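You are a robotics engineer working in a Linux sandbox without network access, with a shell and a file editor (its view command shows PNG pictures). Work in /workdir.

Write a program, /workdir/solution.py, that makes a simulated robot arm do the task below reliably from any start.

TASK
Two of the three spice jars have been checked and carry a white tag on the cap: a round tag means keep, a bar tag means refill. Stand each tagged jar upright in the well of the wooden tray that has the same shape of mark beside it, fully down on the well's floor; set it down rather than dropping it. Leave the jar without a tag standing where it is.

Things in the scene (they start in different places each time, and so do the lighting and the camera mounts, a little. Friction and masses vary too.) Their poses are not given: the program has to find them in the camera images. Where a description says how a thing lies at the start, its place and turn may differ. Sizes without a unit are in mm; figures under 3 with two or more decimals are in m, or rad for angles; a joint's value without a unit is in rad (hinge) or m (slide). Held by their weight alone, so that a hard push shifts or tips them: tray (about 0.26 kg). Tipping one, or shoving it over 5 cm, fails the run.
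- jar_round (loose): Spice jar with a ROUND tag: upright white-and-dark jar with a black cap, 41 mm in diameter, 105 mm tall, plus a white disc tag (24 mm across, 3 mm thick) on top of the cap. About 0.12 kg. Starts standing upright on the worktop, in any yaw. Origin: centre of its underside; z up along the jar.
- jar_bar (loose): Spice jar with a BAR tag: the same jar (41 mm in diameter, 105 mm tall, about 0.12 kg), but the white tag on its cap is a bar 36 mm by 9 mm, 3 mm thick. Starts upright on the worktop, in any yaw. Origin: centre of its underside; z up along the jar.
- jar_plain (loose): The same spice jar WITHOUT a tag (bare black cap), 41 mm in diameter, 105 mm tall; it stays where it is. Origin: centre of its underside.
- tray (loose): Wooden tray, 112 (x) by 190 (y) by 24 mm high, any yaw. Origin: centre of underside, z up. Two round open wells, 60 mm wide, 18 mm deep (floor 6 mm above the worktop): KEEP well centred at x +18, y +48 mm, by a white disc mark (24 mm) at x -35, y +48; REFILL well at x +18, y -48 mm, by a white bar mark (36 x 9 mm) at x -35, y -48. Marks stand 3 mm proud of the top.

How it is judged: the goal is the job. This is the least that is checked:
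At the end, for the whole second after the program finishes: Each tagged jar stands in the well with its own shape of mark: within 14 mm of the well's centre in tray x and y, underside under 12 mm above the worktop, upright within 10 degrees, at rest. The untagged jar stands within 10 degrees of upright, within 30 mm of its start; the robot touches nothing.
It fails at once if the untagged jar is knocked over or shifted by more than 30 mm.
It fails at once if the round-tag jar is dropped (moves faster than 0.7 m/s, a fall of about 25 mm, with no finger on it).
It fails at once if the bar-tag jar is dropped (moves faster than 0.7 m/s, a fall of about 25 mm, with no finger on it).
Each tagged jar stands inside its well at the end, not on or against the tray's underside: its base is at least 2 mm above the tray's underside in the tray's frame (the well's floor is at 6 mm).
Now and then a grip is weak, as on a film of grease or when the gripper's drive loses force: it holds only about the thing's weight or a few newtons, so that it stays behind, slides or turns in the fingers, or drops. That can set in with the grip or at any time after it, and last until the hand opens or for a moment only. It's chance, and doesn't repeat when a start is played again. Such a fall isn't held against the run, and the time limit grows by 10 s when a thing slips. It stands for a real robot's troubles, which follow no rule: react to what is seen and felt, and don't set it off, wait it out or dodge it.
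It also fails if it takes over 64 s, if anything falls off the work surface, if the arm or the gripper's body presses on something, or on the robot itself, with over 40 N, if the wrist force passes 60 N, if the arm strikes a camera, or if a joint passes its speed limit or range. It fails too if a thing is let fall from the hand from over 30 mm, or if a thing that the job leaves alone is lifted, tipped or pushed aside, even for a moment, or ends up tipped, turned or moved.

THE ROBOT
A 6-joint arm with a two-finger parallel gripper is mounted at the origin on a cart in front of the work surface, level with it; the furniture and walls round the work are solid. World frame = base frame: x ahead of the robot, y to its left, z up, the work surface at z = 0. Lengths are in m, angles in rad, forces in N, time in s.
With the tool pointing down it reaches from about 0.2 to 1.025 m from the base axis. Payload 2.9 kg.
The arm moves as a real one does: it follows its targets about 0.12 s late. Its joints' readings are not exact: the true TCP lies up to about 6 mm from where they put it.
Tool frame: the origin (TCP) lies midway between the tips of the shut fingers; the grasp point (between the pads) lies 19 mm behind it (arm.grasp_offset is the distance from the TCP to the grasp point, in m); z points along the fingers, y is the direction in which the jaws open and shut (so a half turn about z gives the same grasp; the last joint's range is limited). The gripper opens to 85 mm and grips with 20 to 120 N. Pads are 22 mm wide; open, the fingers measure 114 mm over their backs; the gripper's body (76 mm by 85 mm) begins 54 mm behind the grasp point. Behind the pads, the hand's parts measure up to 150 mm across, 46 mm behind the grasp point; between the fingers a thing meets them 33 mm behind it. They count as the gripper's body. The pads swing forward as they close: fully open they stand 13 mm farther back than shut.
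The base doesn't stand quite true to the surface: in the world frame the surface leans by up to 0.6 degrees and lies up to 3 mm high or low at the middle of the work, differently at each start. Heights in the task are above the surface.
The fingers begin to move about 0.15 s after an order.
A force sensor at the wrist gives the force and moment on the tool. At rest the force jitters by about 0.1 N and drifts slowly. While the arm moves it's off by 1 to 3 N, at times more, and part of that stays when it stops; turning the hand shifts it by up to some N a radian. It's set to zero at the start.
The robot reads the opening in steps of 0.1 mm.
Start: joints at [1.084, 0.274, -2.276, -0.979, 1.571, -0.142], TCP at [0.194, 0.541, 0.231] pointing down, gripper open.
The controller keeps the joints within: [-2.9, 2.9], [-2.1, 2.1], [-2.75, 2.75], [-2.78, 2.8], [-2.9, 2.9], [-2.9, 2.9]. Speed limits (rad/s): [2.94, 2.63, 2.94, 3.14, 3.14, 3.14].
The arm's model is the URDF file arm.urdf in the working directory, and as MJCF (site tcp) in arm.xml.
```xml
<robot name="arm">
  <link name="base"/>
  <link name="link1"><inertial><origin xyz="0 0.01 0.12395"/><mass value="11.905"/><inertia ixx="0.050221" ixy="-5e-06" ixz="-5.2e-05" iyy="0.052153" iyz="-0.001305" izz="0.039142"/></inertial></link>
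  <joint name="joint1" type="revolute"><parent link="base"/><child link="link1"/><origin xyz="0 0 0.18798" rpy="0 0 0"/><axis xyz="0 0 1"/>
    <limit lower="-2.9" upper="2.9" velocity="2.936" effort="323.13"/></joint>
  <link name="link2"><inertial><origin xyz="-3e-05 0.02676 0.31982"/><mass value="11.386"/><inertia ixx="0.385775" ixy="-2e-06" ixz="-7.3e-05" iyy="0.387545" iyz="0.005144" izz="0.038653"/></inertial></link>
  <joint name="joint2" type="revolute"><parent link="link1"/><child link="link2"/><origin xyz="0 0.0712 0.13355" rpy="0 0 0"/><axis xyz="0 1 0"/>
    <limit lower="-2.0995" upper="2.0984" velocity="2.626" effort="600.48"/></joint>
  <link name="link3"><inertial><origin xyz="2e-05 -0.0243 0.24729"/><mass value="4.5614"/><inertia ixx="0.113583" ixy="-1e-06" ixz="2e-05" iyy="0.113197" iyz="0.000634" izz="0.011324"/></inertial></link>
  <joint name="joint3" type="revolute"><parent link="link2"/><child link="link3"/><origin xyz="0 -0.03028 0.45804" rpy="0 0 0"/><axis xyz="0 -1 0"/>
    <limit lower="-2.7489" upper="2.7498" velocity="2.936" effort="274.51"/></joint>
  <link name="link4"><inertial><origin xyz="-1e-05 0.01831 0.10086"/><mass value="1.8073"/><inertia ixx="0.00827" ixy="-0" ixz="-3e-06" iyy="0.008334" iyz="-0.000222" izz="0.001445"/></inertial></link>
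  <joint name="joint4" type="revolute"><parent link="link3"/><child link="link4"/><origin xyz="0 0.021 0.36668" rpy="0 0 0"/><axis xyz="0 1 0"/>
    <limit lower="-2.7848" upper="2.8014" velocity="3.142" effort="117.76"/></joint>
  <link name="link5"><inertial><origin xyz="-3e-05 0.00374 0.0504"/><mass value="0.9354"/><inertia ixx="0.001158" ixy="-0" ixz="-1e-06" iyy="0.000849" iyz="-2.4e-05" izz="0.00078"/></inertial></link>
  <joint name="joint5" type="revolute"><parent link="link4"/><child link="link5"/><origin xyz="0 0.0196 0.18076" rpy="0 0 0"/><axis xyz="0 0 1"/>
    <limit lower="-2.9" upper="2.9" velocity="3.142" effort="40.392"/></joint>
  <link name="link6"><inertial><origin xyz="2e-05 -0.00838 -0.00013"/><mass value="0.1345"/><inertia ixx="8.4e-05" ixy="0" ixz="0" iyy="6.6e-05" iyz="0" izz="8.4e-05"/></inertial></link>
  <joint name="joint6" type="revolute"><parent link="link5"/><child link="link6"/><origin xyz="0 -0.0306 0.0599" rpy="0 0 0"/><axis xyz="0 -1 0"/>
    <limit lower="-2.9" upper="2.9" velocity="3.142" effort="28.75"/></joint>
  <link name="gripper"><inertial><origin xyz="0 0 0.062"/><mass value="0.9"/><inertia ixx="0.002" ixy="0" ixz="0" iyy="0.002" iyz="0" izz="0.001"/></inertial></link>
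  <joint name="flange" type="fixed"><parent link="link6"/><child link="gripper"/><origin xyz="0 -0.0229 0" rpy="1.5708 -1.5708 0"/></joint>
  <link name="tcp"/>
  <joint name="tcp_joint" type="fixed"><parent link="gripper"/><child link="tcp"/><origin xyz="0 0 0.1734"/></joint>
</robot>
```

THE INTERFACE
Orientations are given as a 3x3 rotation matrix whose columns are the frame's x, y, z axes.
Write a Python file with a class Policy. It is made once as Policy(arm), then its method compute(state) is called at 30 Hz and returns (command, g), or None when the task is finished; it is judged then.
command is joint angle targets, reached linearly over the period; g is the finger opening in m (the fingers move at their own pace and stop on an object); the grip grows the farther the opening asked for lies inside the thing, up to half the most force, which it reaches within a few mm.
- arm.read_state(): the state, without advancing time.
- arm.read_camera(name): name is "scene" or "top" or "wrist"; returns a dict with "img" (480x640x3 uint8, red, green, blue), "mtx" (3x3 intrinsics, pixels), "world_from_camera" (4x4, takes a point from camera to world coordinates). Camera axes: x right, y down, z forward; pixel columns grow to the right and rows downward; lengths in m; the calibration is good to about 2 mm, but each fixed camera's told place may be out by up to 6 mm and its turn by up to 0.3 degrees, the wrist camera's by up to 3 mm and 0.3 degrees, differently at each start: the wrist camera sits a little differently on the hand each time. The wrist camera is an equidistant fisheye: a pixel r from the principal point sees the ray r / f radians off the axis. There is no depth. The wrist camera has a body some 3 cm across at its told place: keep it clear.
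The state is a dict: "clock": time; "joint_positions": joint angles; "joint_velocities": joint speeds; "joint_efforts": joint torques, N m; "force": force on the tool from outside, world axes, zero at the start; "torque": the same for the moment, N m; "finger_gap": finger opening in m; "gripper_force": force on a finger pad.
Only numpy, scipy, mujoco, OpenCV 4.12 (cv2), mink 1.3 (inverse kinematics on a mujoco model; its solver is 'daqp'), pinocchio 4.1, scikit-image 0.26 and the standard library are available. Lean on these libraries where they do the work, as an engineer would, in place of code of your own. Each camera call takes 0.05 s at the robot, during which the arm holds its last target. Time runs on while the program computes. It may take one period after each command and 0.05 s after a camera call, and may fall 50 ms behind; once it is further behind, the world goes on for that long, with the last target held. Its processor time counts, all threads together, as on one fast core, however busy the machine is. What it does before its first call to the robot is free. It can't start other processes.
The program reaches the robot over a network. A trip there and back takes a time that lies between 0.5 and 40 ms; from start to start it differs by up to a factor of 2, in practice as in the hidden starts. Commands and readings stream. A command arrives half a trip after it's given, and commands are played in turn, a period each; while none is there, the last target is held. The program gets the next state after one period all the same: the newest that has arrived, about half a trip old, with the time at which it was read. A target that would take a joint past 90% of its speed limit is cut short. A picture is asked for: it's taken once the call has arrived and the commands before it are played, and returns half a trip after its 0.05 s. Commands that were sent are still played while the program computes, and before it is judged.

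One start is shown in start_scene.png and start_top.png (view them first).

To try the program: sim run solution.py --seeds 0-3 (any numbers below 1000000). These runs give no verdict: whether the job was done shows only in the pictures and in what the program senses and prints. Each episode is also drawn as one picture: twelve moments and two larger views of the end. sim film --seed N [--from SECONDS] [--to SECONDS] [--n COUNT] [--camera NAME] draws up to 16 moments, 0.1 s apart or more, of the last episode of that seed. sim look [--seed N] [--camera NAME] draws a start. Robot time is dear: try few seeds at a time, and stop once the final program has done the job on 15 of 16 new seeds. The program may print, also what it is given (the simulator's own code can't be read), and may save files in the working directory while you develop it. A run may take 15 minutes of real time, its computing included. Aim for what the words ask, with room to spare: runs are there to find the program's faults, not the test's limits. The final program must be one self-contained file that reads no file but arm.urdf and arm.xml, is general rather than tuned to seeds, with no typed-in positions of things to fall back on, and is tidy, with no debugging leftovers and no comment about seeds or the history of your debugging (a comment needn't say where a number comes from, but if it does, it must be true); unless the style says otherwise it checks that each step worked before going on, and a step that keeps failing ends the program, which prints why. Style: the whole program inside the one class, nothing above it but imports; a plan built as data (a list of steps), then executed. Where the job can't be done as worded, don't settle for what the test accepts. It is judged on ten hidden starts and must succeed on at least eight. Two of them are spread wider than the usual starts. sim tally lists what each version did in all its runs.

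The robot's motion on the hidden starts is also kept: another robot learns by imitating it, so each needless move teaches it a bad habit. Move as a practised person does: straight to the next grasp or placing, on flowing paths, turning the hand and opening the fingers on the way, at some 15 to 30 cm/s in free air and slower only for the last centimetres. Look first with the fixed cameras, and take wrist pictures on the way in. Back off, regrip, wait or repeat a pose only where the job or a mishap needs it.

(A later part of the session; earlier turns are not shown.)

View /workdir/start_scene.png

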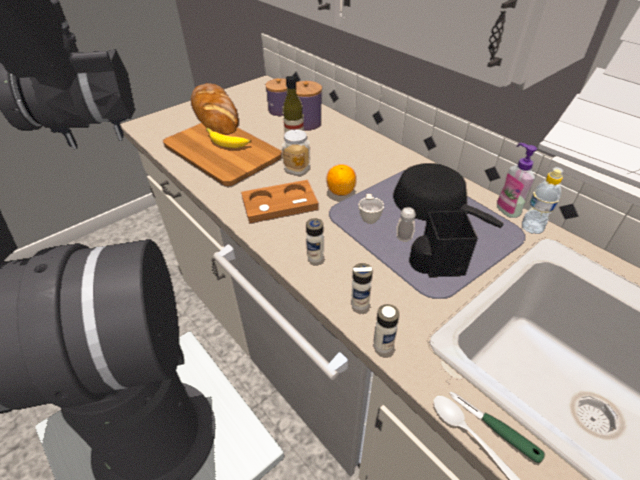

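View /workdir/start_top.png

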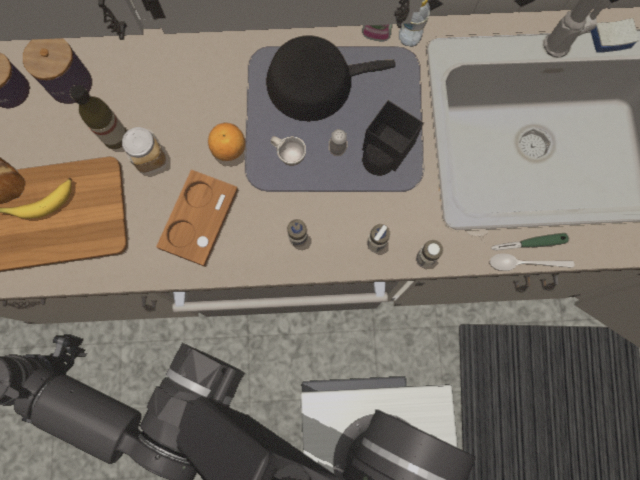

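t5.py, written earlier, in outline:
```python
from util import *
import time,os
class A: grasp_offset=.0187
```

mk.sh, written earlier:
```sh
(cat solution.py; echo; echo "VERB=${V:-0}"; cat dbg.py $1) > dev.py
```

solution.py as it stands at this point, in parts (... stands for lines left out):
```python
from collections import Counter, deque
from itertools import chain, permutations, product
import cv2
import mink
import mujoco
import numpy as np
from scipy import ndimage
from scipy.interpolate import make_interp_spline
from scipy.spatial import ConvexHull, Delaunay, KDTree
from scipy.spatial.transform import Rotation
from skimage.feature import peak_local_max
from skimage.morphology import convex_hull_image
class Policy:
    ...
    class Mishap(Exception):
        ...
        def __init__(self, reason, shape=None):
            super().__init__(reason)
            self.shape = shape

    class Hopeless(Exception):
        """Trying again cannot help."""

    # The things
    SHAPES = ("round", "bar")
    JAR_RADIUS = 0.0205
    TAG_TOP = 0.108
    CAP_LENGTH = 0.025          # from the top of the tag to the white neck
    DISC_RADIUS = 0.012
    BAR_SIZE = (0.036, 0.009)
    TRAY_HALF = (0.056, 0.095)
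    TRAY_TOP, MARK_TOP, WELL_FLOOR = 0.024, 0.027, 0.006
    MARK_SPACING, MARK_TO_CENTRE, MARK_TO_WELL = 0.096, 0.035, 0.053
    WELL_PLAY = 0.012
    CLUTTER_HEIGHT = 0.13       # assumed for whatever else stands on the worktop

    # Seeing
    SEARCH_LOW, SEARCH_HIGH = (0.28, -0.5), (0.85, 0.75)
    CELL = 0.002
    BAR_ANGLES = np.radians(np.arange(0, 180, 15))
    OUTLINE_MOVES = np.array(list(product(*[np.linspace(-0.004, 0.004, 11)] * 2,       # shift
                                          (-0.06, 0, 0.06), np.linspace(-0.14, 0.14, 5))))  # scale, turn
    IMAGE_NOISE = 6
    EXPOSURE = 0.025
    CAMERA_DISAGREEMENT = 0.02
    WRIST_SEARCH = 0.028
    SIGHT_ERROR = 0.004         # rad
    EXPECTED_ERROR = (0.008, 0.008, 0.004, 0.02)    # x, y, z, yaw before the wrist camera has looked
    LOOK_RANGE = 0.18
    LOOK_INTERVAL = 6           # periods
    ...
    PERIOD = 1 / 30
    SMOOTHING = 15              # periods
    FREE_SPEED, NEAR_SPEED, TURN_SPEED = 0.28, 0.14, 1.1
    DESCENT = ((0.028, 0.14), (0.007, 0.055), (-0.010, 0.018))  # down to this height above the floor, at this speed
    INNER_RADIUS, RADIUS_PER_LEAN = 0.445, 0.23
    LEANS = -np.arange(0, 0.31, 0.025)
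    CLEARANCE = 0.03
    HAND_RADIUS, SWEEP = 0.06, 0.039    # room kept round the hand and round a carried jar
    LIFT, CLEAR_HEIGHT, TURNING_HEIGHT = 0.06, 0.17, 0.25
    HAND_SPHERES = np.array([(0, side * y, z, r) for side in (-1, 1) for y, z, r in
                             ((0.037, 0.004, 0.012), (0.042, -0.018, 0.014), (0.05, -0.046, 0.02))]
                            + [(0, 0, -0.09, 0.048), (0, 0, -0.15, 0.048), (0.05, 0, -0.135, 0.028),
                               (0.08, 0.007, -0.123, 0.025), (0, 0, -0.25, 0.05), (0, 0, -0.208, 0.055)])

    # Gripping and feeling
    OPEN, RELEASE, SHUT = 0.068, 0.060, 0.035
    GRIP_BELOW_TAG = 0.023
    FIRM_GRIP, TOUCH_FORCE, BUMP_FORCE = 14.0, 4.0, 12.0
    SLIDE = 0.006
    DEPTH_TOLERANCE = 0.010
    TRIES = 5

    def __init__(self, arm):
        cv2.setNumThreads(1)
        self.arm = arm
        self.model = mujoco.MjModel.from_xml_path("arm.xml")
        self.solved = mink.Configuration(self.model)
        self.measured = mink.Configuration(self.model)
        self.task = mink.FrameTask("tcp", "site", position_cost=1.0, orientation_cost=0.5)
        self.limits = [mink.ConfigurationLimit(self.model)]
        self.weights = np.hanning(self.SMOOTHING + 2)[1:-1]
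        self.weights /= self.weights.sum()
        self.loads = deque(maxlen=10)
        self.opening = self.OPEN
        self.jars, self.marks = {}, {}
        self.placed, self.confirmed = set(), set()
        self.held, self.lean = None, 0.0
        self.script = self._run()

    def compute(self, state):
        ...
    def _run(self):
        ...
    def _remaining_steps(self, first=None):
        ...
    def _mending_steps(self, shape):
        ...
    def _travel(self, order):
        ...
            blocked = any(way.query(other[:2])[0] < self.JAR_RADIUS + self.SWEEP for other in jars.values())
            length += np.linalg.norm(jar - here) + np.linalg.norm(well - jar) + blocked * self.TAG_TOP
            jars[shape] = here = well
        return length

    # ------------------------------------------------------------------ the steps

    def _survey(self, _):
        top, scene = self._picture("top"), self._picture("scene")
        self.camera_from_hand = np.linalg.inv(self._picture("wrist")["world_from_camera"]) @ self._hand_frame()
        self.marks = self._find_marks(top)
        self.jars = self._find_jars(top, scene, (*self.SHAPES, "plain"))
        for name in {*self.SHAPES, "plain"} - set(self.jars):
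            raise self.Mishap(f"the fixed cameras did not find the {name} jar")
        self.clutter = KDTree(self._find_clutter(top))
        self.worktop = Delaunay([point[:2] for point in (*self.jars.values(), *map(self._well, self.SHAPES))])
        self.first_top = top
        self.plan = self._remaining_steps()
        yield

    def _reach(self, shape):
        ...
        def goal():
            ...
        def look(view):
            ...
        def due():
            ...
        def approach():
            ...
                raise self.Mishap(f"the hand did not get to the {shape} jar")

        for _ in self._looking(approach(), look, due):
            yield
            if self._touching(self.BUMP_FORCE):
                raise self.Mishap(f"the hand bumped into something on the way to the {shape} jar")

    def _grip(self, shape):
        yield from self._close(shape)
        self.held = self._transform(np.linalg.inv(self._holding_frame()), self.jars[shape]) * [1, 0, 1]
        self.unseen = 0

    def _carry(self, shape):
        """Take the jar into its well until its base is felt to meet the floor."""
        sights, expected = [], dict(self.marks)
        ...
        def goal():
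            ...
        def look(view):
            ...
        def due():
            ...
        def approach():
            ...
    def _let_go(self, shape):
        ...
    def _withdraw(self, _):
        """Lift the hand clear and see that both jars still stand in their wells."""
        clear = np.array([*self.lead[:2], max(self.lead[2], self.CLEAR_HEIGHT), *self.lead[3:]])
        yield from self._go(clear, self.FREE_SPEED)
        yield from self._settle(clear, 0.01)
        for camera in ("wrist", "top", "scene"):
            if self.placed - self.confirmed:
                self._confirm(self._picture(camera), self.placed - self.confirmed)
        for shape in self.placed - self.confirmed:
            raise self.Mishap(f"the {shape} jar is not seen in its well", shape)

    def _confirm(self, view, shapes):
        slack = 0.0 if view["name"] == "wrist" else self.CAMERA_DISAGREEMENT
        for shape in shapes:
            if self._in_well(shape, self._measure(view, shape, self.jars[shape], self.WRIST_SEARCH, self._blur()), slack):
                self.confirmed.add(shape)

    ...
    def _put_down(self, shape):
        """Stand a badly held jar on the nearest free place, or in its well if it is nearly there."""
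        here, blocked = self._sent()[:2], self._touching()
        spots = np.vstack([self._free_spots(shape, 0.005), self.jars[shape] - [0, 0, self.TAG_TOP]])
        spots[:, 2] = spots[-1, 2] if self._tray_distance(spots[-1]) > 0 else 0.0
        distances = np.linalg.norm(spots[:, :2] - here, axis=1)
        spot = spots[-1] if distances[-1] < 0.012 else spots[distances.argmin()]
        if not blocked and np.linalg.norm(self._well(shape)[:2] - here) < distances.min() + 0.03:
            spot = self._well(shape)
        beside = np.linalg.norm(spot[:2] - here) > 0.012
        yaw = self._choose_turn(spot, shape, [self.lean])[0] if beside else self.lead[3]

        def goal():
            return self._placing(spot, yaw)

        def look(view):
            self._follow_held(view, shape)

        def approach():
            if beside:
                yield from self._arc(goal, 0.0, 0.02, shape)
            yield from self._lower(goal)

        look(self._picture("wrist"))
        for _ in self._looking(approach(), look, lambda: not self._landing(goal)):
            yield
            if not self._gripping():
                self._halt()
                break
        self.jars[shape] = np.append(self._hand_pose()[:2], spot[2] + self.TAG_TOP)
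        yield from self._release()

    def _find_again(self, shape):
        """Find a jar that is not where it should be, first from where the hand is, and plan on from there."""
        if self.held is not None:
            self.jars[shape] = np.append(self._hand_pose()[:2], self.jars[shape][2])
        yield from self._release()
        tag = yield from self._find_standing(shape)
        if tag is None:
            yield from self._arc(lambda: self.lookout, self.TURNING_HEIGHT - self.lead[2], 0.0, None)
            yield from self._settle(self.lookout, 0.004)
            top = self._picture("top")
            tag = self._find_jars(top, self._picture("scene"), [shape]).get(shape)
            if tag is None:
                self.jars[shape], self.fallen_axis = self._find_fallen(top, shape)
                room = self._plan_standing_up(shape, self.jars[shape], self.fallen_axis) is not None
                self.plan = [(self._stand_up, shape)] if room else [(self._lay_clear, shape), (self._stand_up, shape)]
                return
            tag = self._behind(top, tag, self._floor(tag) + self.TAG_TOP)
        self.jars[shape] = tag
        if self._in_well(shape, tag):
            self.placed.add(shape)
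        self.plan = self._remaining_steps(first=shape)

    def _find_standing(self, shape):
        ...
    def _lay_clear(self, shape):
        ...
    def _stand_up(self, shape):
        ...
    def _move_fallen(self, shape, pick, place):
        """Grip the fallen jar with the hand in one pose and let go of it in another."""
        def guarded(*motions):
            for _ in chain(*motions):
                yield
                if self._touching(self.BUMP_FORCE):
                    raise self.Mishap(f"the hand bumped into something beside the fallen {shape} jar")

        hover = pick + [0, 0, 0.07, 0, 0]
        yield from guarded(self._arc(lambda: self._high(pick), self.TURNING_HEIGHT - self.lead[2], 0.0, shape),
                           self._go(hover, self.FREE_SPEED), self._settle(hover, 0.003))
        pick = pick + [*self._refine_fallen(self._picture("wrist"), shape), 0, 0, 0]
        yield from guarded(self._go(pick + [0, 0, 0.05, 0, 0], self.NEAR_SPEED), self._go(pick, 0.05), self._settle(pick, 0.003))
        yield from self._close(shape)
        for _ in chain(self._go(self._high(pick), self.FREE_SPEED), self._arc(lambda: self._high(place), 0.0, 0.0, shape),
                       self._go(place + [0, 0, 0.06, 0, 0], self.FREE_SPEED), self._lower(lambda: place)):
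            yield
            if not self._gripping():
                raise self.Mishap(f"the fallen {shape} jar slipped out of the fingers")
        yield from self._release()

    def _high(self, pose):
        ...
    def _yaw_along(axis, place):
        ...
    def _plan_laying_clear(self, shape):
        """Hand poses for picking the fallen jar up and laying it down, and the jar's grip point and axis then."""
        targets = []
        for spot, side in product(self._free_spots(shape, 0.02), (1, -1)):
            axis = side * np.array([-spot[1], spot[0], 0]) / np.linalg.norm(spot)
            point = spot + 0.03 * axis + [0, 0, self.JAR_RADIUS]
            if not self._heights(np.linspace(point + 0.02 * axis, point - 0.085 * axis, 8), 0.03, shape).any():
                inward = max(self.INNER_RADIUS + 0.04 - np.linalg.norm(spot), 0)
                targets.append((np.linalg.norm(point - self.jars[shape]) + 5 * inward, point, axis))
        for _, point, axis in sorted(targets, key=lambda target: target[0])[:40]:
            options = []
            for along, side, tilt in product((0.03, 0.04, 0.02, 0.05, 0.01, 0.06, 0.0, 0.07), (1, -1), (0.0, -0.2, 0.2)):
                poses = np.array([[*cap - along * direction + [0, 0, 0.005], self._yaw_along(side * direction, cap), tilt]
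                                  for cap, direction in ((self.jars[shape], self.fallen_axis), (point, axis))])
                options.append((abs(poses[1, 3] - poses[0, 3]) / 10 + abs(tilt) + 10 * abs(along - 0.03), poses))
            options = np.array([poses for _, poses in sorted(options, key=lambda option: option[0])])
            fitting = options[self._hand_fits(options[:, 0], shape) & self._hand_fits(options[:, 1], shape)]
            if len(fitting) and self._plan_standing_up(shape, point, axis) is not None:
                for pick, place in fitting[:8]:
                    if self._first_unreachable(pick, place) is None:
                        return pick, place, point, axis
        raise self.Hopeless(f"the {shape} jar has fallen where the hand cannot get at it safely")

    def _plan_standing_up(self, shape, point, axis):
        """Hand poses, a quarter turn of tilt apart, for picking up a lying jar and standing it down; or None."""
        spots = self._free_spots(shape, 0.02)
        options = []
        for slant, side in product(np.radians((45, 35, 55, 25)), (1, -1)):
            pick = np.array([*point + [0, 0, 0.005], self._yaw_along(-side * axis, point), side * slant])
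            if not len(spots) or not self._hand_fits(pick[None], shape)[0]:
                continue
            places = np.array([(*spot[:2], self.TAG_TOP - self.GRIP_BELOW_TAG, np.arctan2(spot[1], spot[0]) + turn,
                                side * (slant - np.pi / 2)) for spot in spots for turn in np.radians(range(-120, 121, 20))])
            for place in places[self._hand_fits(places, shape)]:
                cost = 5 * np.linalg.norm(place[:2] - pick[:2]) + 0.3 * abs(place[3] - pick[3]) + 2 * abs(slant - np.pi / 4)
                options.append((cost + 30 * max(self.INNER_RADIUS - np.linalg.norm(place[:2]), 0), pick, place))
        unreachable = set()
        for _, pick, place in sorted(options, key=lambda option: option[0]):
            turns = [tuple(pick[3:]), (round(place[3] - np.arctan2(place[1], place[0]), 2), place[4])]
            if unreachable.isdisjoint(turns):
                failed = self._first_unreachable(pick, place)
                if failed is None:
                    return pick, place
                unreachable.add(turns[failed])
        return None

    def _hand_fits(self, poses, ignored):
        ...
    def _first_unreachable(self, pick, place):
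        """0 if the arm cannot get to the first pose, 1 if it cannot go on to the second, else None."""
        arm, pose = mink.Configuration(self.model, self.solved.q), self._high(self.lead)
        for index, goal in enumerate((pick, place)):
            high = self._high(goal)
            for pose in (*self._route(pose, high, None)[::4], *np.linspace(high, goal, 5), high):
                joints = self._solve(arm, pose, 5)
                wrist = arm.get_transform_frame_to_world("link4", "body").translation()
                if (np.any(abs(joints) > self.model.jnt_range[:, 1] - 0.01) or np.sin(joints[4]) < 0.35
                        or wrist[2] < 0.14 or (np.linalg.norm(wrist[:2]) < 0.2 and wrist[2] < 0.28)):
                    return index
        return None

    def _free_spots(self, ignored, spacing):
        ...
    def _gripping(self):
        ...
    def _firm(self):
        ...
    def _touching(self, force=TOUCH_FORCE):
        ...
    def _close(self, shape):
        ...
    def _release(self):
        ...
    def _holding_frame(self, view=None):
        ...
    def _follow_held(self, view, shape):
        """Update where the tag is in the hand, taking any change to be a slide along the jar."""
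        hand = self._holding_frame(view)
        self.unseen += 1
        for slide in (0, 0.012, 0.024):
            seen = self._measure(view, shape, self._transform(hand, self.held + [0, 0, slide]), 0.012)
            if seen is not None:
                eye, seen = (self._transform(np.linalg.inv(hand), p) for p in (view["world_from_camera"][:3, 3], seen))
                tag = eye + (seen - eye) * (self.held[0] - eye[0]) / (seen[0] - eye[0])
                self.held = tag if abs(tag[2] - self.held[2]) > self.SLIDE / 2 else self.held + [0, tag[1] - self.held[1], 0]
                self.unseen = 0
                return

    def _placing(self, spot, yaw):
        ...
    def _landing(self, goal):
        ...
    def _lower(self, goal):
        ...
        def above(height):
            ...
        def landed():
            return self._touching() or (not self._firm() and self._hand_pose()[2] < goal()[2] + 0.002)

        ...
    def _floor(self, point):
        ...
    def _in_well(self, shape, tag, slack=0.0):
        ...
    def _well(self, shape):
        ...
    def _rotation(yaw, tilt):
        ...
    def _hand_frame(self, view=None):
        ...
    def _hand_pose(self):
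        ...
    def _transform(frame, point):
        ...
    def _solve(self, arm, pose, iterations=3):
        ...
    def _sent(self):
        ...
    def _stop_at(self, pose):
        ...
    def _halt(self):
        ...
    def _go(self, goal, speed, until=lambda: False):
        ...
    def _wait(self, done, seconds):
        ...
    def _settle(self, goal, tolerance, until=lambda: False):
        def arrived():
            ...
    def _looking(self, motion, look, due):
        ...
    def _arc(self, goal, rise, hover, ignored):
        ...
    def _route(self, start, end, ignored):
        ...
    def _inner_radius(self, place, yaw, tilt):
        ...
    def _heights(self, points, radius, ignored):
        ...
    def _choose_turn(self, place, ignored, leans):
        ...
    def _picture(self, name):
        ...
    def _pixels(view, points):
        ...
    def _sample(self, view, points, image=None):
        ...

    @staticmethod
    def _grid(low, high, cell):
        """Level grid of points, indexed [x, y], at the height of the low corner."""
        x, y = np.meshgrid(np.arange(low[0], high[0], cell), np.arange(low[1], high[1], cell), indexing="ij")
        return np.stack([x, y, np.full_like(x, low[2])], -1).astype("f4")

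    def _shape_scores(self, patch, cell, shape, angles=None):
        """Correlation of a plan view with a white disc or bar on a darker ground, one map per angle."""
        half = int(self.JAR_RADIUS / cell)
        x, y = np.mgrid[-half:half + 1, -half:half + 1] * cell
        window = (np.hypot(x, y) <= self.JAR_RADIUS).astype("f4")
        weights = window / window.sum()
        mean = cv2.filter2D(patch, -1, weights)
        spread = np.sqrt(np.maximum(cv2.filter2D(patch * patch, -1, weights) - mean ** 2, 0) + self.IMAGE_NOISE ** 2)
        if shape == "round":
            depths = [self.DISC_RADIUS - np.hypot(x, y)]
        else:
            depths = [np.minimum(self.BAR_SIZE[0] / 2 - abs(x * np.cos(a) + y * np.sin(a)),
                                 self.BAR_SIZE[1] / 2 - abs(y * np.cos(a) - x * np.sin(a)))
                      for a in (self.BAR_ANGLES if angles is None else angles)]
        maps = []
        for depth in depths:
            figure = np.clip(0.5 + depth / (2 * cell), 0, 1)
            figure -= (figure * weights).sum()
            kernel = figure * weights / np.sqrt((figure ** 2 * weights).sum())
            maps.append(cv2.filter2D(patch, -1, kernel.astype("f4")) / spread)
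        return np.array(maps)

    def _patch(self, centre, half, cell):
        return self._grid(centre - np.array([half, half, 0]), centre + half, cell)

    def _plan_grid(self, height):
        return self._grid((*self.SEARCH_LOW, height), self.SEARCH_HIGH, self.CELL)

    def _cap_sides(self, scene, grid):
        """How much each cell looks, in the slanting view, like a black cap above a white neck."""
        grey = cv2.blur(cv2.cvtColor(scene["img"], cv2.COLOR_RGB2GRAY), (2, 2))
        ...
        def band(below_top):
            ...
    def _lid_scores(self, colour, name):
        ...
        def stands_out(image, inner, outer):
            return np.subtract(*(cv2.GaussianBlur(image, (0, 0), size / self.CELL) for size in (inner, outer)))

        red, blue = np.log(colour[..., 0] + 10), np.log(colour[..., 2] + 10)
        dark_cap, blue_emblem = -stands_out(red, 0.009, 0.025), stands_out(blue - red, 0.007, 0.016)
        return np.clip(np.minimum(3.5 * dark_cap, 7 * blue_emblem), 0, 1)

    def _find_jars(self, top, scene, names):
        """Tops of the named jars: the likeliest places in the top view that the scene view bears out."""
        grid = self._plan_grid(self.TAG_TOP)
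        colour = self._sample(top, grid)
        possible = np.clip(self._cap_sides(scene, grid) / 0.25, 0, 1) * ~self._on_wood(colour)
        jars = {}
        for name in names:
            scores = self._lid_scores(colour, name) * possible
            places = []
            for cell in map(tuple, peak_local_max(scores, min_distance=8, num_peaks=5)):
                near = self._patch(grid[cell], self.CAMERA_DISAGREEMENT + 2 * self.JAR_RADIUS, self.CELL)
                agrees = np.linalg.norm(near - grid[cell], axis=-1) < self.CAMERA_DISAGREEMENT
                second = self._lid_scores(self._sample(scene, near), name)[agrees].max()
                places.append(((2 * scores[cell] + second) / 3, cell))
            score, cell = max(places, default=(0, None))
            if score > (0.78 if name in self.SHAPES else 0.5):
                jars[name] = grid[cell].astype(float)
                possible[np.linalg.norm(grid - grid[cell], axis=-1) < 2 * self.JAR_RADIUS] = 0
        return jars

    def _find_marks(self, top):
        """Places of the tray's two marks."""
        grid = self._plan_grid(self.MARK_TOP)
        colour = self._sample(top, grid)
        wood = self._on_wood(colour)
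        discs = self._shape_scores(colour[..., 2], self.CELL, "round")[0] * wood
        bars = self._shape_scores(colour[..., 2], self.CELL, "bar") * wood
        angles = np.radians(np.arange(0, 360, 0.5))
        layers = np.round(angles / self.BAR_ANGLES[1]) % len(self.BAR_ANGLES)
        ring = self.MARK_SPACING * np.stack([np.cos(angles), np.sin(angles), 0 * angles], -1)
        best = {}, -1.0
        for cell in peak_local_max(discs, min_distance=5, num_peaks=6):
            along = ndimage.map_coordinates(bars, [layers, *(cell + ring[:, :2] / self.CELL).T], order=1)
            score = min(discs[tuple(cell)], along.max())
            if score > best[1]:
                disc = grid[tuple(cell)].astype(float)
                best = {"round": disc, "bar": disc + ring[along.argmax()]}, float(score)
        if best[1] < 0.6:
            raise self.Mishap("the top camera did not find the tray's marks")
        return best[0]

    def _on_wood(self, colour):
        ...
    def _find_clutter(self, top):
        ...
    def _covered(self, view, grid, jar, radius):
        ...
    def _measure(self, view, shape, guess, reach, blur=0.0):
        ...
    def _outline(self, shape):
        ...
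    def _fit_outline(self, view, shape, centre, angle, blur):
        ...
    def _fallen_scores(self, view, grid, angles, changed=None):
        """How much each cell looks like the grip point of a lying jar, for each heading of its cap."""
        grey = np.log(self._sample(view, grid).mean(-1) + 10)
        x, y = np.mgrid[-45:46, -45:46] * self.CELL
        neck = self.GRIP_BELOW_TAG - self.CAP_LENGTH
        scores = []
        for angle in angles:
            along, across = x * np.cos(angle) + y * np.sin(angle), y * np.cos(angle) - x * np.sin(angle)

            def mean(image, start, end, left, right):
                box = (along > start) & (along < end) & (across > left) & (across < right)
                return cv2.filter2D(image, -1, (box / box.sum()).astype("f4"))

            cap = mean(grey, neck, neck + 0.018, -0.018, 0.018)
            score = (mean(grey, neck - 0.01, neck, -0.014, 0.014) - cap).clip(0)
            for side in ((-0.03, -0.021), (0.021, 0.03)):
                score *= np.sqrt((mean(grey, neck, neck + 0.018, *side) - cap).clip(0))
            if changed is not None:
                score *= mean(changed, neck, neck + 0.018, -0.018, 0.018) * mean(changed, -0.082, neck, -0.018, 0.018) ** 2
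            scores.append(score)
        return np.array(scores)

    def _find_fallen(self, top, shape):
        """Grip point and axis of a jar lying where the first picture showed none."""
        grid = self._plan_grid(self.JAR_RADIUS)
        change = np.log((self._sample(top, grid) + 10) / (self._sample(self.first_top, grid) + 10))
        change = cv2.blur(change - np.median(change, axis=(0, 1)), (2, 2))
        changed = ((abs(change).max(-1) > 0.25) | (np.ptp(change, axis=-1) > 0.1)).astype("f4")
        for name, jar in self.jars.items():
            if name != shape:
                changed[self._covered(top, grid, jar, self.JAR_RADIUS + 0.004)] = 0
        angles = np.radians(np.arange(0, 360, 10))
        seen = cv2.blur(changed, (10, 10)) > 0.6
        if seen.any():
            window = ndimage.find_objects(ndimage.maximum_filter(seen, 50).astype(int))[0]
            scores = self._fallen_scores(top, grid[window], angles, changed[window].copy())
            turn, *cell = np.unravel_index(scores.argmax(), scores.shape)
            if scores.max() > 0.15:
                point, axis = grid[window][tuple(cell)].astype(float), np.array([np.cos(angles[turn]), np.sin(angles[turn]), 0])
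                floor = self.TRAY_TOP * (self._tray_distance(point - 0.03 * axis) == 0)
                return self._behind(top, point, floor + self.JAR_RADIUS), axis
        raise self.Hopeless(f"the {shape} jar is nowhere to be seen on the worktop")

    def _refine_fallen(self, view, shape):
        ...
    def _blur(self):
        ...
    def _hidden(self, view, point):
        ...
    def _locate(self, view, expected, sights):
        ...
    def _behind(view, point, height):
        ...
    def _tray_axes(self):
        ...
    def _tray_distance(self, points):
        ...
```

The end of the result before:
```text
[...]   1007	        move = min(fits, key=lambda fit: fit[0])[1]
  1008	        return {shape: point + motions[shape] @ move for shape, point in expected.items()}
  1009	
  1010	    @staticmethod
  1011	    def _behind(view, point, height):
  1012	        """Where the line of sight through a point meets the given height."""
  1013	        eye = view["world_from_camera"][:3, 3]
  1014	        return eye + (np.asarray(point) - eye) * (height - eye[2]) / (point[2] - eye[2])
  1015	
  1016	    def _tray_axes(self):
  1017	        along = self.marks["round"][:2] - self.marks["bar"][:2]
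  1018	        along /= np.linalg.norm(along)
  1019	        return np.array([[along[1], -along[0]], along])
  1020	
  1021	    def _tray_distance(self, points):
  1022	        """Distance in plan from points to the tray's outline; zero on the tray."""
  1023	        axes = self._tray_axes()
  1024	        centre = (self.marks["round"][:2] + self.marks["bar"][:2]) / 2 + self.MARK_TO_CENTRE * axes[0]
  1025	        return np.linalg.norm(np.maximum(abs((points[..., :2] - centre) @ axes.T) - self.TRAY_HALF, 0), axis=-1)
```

```bash
cd /workdir; cat > t8.py <<'E'
from t5 import *
seen=[];N=[];B=[]
for f in sorted(glob.glob('logs/*')):
    log,V=rd(os.path.basename(f).split('.')[0])
    if len(V)<3 or V[2]['t']>0:continue
    F=np.array([l['force'][2] for l in log]);H=np.array([l['hand'] for l in log]);gf=np.array([l['gripper_force'] for l in log]);S=np.array([l['sent'] for l in log])
    for i in range(10,len(F)-3):
        d=F[i]-np.median(F[i-9:i-4]);vz=H[i,2]-H[i-1,2]
        if gf[i-9:i+1].min()>15 and vz<-.0002 and .102<H[i,2]<.16 and abs(F[i:i+3]).max()<9:N.append((H[i,2],d))
        if gf[i-9:i+1].max()<1 and H[i,2]>.1:B.append(d)
    if any(np.allclose(V[0]['world_from_camera'],w) for w in seen):continue
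    seen.append(V[0]['world_from_camera']);p=mk(V,log[0]['joint_positions'])
    c=p._sample(V[0],p._plan_grid(.027));m=np.median(c,(0,1))
    def at(x,h):return np.median(p._sample(V[0],p._patch(x,h,.002)),(0,1))
    w=at((p._well('round')+p._well('bar'))/2,.03);cap=at(p.jars['round'],.02);cb=at(p.jars['bar'],.02)
    r=lambda a:'%.2f/%.2f (%.2f/%.2f)'%(a[0]/a[2],a[0]/a[1],a[0]/a[2]/(m[0]/m[2]),a[0]/a[1]/(m[0]/m[1]))
    print('median',m,'wood',r(w),'cap',r(cap),r(cb))
N=np.array(N);print('descent noise',len(N),np.sort(N[:,1])[-8:],'low',np.sort(N[N[:,0]<.11,1])[-5:]);print('empty',np.sort(B)[-8:])
E
python t8.py
```

```text
median [174. 157. 143.] wood 2.39/1.45 (1.97/1.31) cap 1.24/1.10 (1.02/0.99) 1.30/1.12 (1.07/1.01)
median [177. 149. 141.] wood 2.31/1.41 (1.84/1.19) cap 1.14/1.06 (0.91/0.89) 1.19/1.07 (0.95/0.90)
median [177. 158. 147.] wood 2.25/1.46 (1.87/1.30) cap 1.21/1.08 (1.00/0.96) 1.21/1.09 (1.00/0.98)
median [162. 139. 125.] wood 2.11/1.40 (1.63/1.20) cap 1.20/1.07 (0.93/0.92) 1.20/1.08 (0.93/0.93)
median [173. 151. 139.] wood 2.17/1.42 (1.74/1.24) cap 1.19/1.06 (0.96/0.93) 1.17/1.07 (0.94/0.93)
median [170. 146. 129.] wood 2.49/1.52 (1.89/1.31) cap 1.30/1.10 (0.98/0.95) 1.26/1.11 (0.96/0.95)
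median [176. 159. 145.] wood 2.03/1.37 (1.67/1.24) cap 1.15/1.06 (0.95/0.95) 1.18/1.08 (0.97/0.98)
median [162. 137. 125.] wood 2.25/1.41 (1.73/1.19) cap 1.21/1.09 (0.94/0.92) 1.16/1.08 (0.90/0.92)
median [177. 157. 142.] wood 2.26/1.45 (1.82/1.28) cap 1.23/1.08 (0.98/0.96) 1.20/1.10 (0.96/0.98)
median [166. 146. 135.] wood 2.12/1.40 (1.72/1.23) cap 1.19/1.08 (0.97/0.95) 1.17/1.06 (0.95/0.93)
median [160. 136. 119.] wood 2.31/1.45 (1.72/1.23) cap 1.33/1.11 (0.99/0.94) 1.32/1.13 (0.98/0.96)
median [170. 153. 143.] wood 2.38/1.44 (2.01/1.30) cap 1.19/1.07 (1.00/0.96) 1.21/1.08 (1.02/0.97)
median [170. 151. 141.] wood 2.19/1.42 (1.82/1.26) cap 1.19/1.07 (0.99/0.95) 1.15/1.05 (0.96/0.94)
median [173. 159. 147.] wood 2.14/1.39 (1.82/1.28) cap 1.15/1.06 (0.98/0.97) 1.19/1.07 (1.01/0.98)
median [176. 150. 137.] wood 2.24/1.40 (1.74/1.19) cap 1.23/1.10 (0.96/0.94) 1.20/1.10 (0.94/0.94)
median [159. 138. 130.] wood 2.31/1.46 (1.89/1.27) cap 1.18/1.07 (0.97/0.93) 1.18/1.07 (0.96/0.93)
median [157. 139. 129.] wood 2.02/1.36 (1.66/1.20) cap 1.16/1.07 (0.96/0.94) 1.14/1.08 (0.94/0.96)
median [173. 147. 139.] wood 2.01/1.38 (1.62/1.17) cap 1.15/1.06 (0.93/0.90) 1.15/1.07 (0.92/0.91)
median [144. 123. 107.] wood 2.49/1.48 (1.85/1.26) cap 1.32/1.12 (0.98/0.95) 1.28/1.10 (0.95/0.94)
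median [149. 130. 119.] wood 2.30/1.48 (1.84/1.29) cap 1.21/1.09 (0.97/0.95) 1.17/1.08 (0.94/0.94)
median [159. 147. 132.] wood 2.06/1.36 (1.71/1.25) cap 1.16/1.07 (0.96/0.99) 1.20/1.09 (1.00/1.01)
median [171. 152. 143.] wood 2.11/1.36 (1.77/1.21) cap 1.12/1.06 (0.94/0.94) 1.12/1.07 (0.94/0.95)
median [167. 142. 132.] wood 2.25/1.44 (1.78/1.23) cap 1.20/1.07 (0.95/0.91) 1.19/1.08 (0.94/0.92)
median [174. 153. 138.] wood 2.15/1.44 (1.70/1.26) cap 1.22/1.09 (0.97/0.96) 1.22/1.10 (0.97/0.96)
median [177. 156. 147.] wood 2.19/1.42 (1.82/1.25) cap 1.15/1.06 (0.96/0.93) 1.14/1.06 (0.95/0.93)
median [176. 156. 145.] wood 2.16/1.41 (1.78/1.25) cap 1.10/1.03 (0.91/0.92) 1.16/1.06 (0.95/0.94)
descent noise 864 [2.584 2.625 2.799 2.929 3.055 3.107 3.23  3.361] low [1.782 1.868 1.936 1.955 1.995]
empty [3.999 4.012 4.072 4.116 4.184 4.354 4.365 4.529]
```

```bash
cd /workdir; python - <<'E'
s=open('solution.py').read()
def rep(a,b):
    global s
    assert s.count(a)==1,(s.count(a),a)
    s=s.replace(a,b)
rep('''            return self._touching() or (not self._firm() and self._hand_pose()[2] < goal()[2] + 0.002)
''','''            height = self._hand_pose()[2] - goal()[2]
            force = self.TOUCH_FORCE if height < self.DEPTH_TOLERANCE else self.MOVING_TOUCH_FORCE
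            return self._touching(force) or (not self._firm() and height < 0.002)
''')
rep("    FIRM_GRIP, TOUCH_FORCE, BUMP_FORCE = 14.0, 4.0, 12.0\n","    FIRM_GRIP = 14.0\n    TOUCH_FORCE, MOVING_TOUCH_FORCE, BUMP_FORCE = 4.0, 6.5, 12.0\n")
rep('''        self.jars = self._find_jars(top, scene, (*self.SHAPES, "plain"))
        for name in {*self.SHAPES, "plain"} - set(self.jars):
            raise self.Mishap(f"the fixed cameras did not find the {name} jar")
''','''        self.jars = self._find_jars(top, scene, self.JARS, 0.45)
        missing = [name for name in self.JARS if name not in self.jars]
        if missing:
            raise self.Mishap(f"the fixed cameras did not find the {missing[0]} jar")
''')
rep('    SHAPES = ("round", "bar")\n','    SHAPES = ("round", "bar")\n    JARS = (*SHAPES, "plain")\n')
rep('self._picture("scene"), [shape])','self._picture("scene"), [shape], 0.78)')
rep("def _find_jars(self, top, scene, names):","def _find_jars(self, top, scene, names, least_score):")
rep("score > (0.78 if name in self.SHAPES else 0.5)","score > least_score")
rep('''        for shape in self.placed - self.confirmed:
            raise self.Mishap(f"the {shape} jar is not seen in its well", shape)
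''','''        missing = sorted(self.placed - self.confirmed)
        if missing:
            raise self.Mishap(f"the {missing[0]} jar is not seen in its well", missing[0])
''')
rep('''            if self._in_well(shape, self._measure(view, shape, self.jars[shape], self.WRIST_SEARCH, self._blur()), slack):
''','''            tag = self._measure(view, shape, self.jars[shape], self.WRIST_SEARCH, self._blur())
            if self._in_well(shape, tag, slack):
''')
rep('''        if not blocked and np.linalg.norm(self._well(shape)[:2] - here) < distances.min() + 0.03:
            spot = self._well(shape)
''','''        to_well = not blocked and np.linalg.norm(self._well(shape)[:2] - here) < distances.min() + 0.03
        if to_well:
            spot = self._well(shape)
        sights, expected = [], dict(self.marks)
''')
rep('''            return self._placing(spot, yaw)

        def look(view):
            self._follow_held(view, shape)
''','''            return self._placing(self._well(shape) if to_well else spot, yaw)

        def look(view):
            self._follow_held(view, shape)
            if to_well:
                self.marks = self._locate(view, expected, sights)
''')
rep("    def _grip(self, shape):\n",'    def _grip(self, shape):\n        """Close the fingers, which centres the jar between them, and note where its tag is in the hand."""\n')
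rep("    def _survey(self, _):\n",'    def _survey(self, _):\n        """Find everything with the fixed cameras and build the plan."""\n')
rep("        self.held, self.lean = None, 0.0\n","        self.held = None    # the held jar's tag, in the holding frame\n        self.lean = 0.0     # the hand's tilt when the jar in it is upright\n")
rep("self.jars, self.marks = {}, {}\n","self.jars, self.marks = {}, {}  # tops of the jars and of the tray's marks, by name\n")
rep("    HAND_SPHERES =","    # Rough shape of hand, camera and wrist: (x, y, z, radius) about the grasp point\n    HAND_SPHERES =")
a=s.index("    def _shape_scores");b=s.index("    def _plan_grid")
t=s[a:b].replace("patch, cell, shape, angles=None","patch, shape").replace("(self.BAR_ANGLES if angles is None else angles)","self.BAR_ANGLES").replace("half, cell):","half):").replace(" cell"," self.CELL")
s=s[:a]+t+s[b:]
import re
s=re.sub(r", self\.CELL, (name|shape|\"round\"|\"bar\")\)",r", \1)",s)
s=re.sub(r"(self\._patch\(.*), self\.CELL\)",r"\1)",s)
rep('''        yield from guarded(self._go(pick + [0, 0, 0.05, 0, 0], self.NEAR_SPEED), self._go(pick, 0.05), self._settle(pick, 0.003))
''','''        yield from guarded(self._go(pick + [0, 0, 0.05, 0, 0], self.NEAR_SPEED),
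                           self._go(pick, 0.05), self._settle(pick, 0.003))
''')
rep('''self.FREE_SPEED), self._arc(lambda: self._high(place), 0.0, 0.0, shape),
''','''self.FREE_SPEED),
                       self._arc(lambda: self._high(place), 0.0, 0.0, shape),
''')
rep('''            for along, side, tilt in product((0.03, 0.04, 0.02, 0.05, 0.01, 0.06, 0.0, 0.07), (1, -1), (0.0, -0.2, 0.2)):
                poses = np.array([[*cap - along * direction + [0, 0, 0.005], self._yaw_along(side * direction, cap), tilt]
                                  for cap, direction in ((self.jars[shape], self.fallen_axis), (point, axis))])
''','''            for along, side, tilt in product(np.linspace(0, 0.07, 8), (1, -1), (0.0, -0.2, 0.2)):
                poses = np.array([[*cap - along * way + [0, 0, 0.005], self._yaw_along(side * way, cap), tilt]
                                  for cap, way in ((self.jars[shape], self.fallen_axis), (point, axis))])
''')
rep('''            places = np.array([(*spot[:2], self.TAG_TOP - self.GRIP_BELOW_TAG, np.arctan2(spot[1], spot[0]) + turn,
                                side * (slant - np.pi / 2)) for spot in spots for turn in np.radians(range(-120, 121, 20))])
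            for place in places[self._hand_fits(places, shape)]:
                cost = 5 * np.linalg.norm(place[:2] - pick[:2]) + 0.3 * abs(place[3] - pick[3]) + 2 * abs(slant - np.pi / 4)
                options.append((cost + 30 * max(self.INNER_RADIUS - np.linalg.norm(place[:2]), 0), pick, place))
''','''            places = np.array([(x, y, self.TAG_TOP - self.GRIP_BELOW_TAG, np.arctan2(y, x) + np.radians(turn),
                                side * (slant - np.pi / 2)) for x, y, _ in spots for turn in range(-120, 121, 20)])
            for place in places[self._hand_fits(places, shape)]:
                cost = 5 * np.linalg.norm(place[:2] - pick[:2]) + 0.3 * abs(place[3] - pick[3])
                cost += 2 * abs(slant - np.pi / 4) + 30 * max(self.INNER_RADIUS - np.linalg.norm(place[:2]), 0)
                options.append((cost, pick, place))
''')
rep('''                self.held = tag if abs(tag[2] - self.held[2]) > self.SLIDE / 2 else self.held + [0, tag[1] - self.held[1], 0]
                self.unseen = 0
''','''                if abs(tag[2] - self.held[2]) < self.SLIDE / 2:
                    tag[2] = self.held[2]
                self.held, self.unseen = tag, 0
''')
rep('''                score *= mean(changed, neck, neck + 0.018, -0.018, 0.018) * mean(changed, -0.082, neck, -0.018, 0.018) ** 2
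''','''                score *= mean(changed, neck, neck + 0.018, -0.018, 0.018)
                score *= mean(changed, -0.082, neck, -0.018, 0.018) ** 2
''')
rep('''                point, axis = grid[window][tuple(cell)].astype(float), np.array([np.cos(angles[turn]), np.sin(angles[turn]), 0])
''','''                point = grid[window][tuple(cell)].astype(float)
                axis = np.array([np.cos(angles[turn]), np.sin(angles[turn]), 0])
''')
rep('''np.array(list(product(*[np.linspace(-0.004, 0.004, 11)] * 2,       # shift
                                          (-0.06, 0, 0.06), np.linspace(-0.14, 0.14, 5))))  # scale, turn
''','''np.array(list(product(np.linspace(-0.004, 0.004, 11), np.linspace(-0.004, 0.004, 11),
                                          (-0.06, 0, 0.06), np.linspace(-0.14, 0.14, 5))))  # x, y, scale, turn
''')
rep('''                wrist = arm.get_transform_frame_to_world("link4", "body").translation()
''','''                joint4 = arm.get_transform_frame_to_world("link4", "body").translation()
''')
rep("or wrist[2] < 0.14 or (np.linalg.norm(wrist[:2]) < 0.2 and wrist[2] < 0.28)","or joint4[2] < 0.14 or (np.linalg.norm(joint4[:2]) < 0.2 and joint4[2] < 0.28)")
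open('solution.py','w').write(s)
E
awk 'length>120{print FILENAME": "FNR}' solution.py; grep -n '_patch(\|_shape_scores(' solution.py
cat > force.py <<'E'
_R = Policy
class Policy(_R):
    def _find_again(s, shape):
        yield from super()._find_again(shape)
        if len(s.plan)==1 and s.plan[0][0].__name__=='_stand_up': s.plan.insert(0,(s._lay_clear,shape))
E
sh mk.sh "drop.py force.py"; sim run dev.py --seeds 8,9,27,3 | grep -v -E 'printed'
```

```text
750:    def _shape_scores(self, patch, shape):
772:    def _patch(self, centre, half):
796:            return self._shape_scores(colour.min(-1), name).max(0)
815:                near = self._patch(grid[cell], self.CAMERA_DISAGREEMENT + 2 * self.JAR_RADIUS)
830:        discs = self._shape_scores(colour[..., 2], "round")[0] * wood
831:        bars = self._shape_scores(colour[..., 2], "bar") * wood
876:        grid = self._patch(guess, reach + self.JAR_RADIUS)
877:        scores = self._shape_scores(100 * np.log(self._sample(view, grid).min(-1) + 10), shape)
979:        grid = self._patch(upper_side, 0.06)
seed 8: ran (43.06 s, 2.36 s of it while the program computed)
  peaks (forces smoothed over 0.04 s; joint_speed as a share of its limit): {'wrist_N': 25.5, 'joint_speed': 0.57}
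    log 477611603
    DROP 4.7833 [498.3 112.9 157.9 719.4   8. ]
    5.0 s: the grip on the bar jar gave way; trying again.
      4.95 WEAK 3.7 [507.9 160.9 156.3 788.2   6.9]
      8.5 fallen [574.  322.   20.5] [50.  86.6  0. ] [ 559.   296.    25.5 1047.2    0. ] [ 528.   274.    25.5 2049.5    0. ]
      refine [-3. -4.]
      18.61 down True [ 0.5 -0.   0.7] held None lean -0.00 gf 60.6
      18.8 fallen [514.2 300.6  20.5] [-46.1  88.8   0. ] [  514.2   300.6    25.5 -1092.1   785.4] [  508.    294.     85.  -1220.7  -785.4]
      refine [-1. -0.]
      29.48 down True [-0.3  0.   1.5] held None lean -0.00 gf 58.9
      34.27 down True [-0.2  0.1  0.4] held [ -0.1   0.6 -21.2] lean -0.00 gf 62.1
      34.48 well bar [1.6 0.3] 0.0
      39.41 well bar None 0.0
      39.69 well bar [0.4 1.4] 0.0
      40.79 down True [ 0.3 -0.   1.7] held [  0.2  -0.  -20.9] lean -0.00 gf 62.8
      40.99 well round [1.1 1.3] 0.0
      41.71 well round [0.7 1.4] 0.0
    Both tagged jars stand in their wells.
seed 9: ran (44.19 s, 2.95 s of it while the program computed)
  peaks (forces smoothed over 0.04 s; joint_speed as a share of its limit): {'wrist_N': 31.58, 'joint_speed': 0.62}
    log 477728899
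    DROP 5.1083 [468.3  -3.8 151.3 -28.    2.5]
    5.3 s: the grip on the bar jar gave way; trying again.
      5.28 WEAK 3.5 [477.   43.9 151.6  49.3  -4.7]
      9.1 fallen [492.  194.   20.5] [  0. 100.   0.] [ 492.   194.    25.5 1570.8    0. ] [ 504.9  192.6   25.5 1879.7    0. ]
      refine [-6. -6.]
      19.07 down True [ 0.5 -0.5 -0.2] held None lean -0.00 gf 60.7
      19.3 fallen [504.9 192.6  20.5] [-30.4  95.3   0. ] [  504.9   192.6    25.5 -1261.9   785.4] [  514.    204.     85.  -1367.5  -785.4]
      refine [-1. -2.]
      30.02 down True [-0.2 -0.2  0.3] held None lean -0.00 gf 63.3
      35.10 down True [-0.6 -1.5 -0.6] held [  0.    2.3 -21.9] lean -0.00 gf 64.0
      35.30 well bar [1.1 0. ] 0.0
      39.06 WEAK 44.5 [  519.8  -118.6    87.  -1784.6    -0.4]
      40.58 well bar None 0.0
      40.87 well bar [-0.3 -0.8] 0.0
      41.92 down True [-0.2 -0.2  2.7] held [  0.1   2.4 -23. ] lean -0.00 gf 37.2
      42.12 well round [0.1 2.6] 0.0
      42.84 well round [0.1 2.2] 0.0
    Both tagged jars stand in their wells.
seed 27: ran (16.22 s, 0.28 s of it while the program computed)
  peaks (forces smoothed over 0.04 s; joint_speed as a share of its limit): {'wrist_N': 27.3, 'joint_speed': 0.46}
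    log 477566036
    DROP 4.3417 [493.  217.3 145.4 851.2   4.3]
    4.5 s: the grip on the bar jar gave way; trying again.
      4.51 WEAK 2.3 [484.5 265.7 147.1 935.3   6.8]
      5.23 well bar [ 12.5 -57.6] 0.0
      7.77 down True [ 0.5 -0.7  6.1] held [ -0.7   3.1 -22. ] lean 0.01 gf 63.2
      7.97 well bar [-0.4 -2.7] 0.0
      12.90 well bar [ 0.3 -2.9] 0.0
      13.95 down True [-0.1 -0.3  3.2] held [ -0.3   2.9 -23.4] lean -0.00 gf 61.7
      14.15 well round [-0.3 -0.9] 0.0
      14.88 well round [ 0. -1.] 0.0
    Both tagged jars stand in their wells.
seed 3: ran (10.83 s, 2.04 s of it while the program computed)
  peaks (forces smoothed over 0.04 s; joint_speed as a share of its limit): {'wrist_N': 20.28, 'joint_speed': 0.33}
    log 477802254
    DROP 4.35 [475.5 273.5 147.3 506.4   9.2]
    4.5 s: the grip on the round jar gave way; trying again.
      4.53 hold 0 [ -0.6   0.8 -16.7] [ 0.  -0.4  4.2] gf 0.0
      4.53 WEAK 0.0 [480.6 328.8 146.7 587.1   7.3]
      4.79 hold 1 [ -0.6   0.8 -16.7] [0. 0. 0.] gf 0.0
    Giving up: the round jar has fallen where the hand cannot get at it safely.
seed 3 drawn, picture: /workdir/pics/film_62_3.png
seed 8 drawn, picture: /workdir/pics/film_62_8.png
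seed 9 drawn, picture: /workdir/pics/film_62_9.png
seed 27 drawn, picture: /workdir/pics/film_62_27.png
4 run
```

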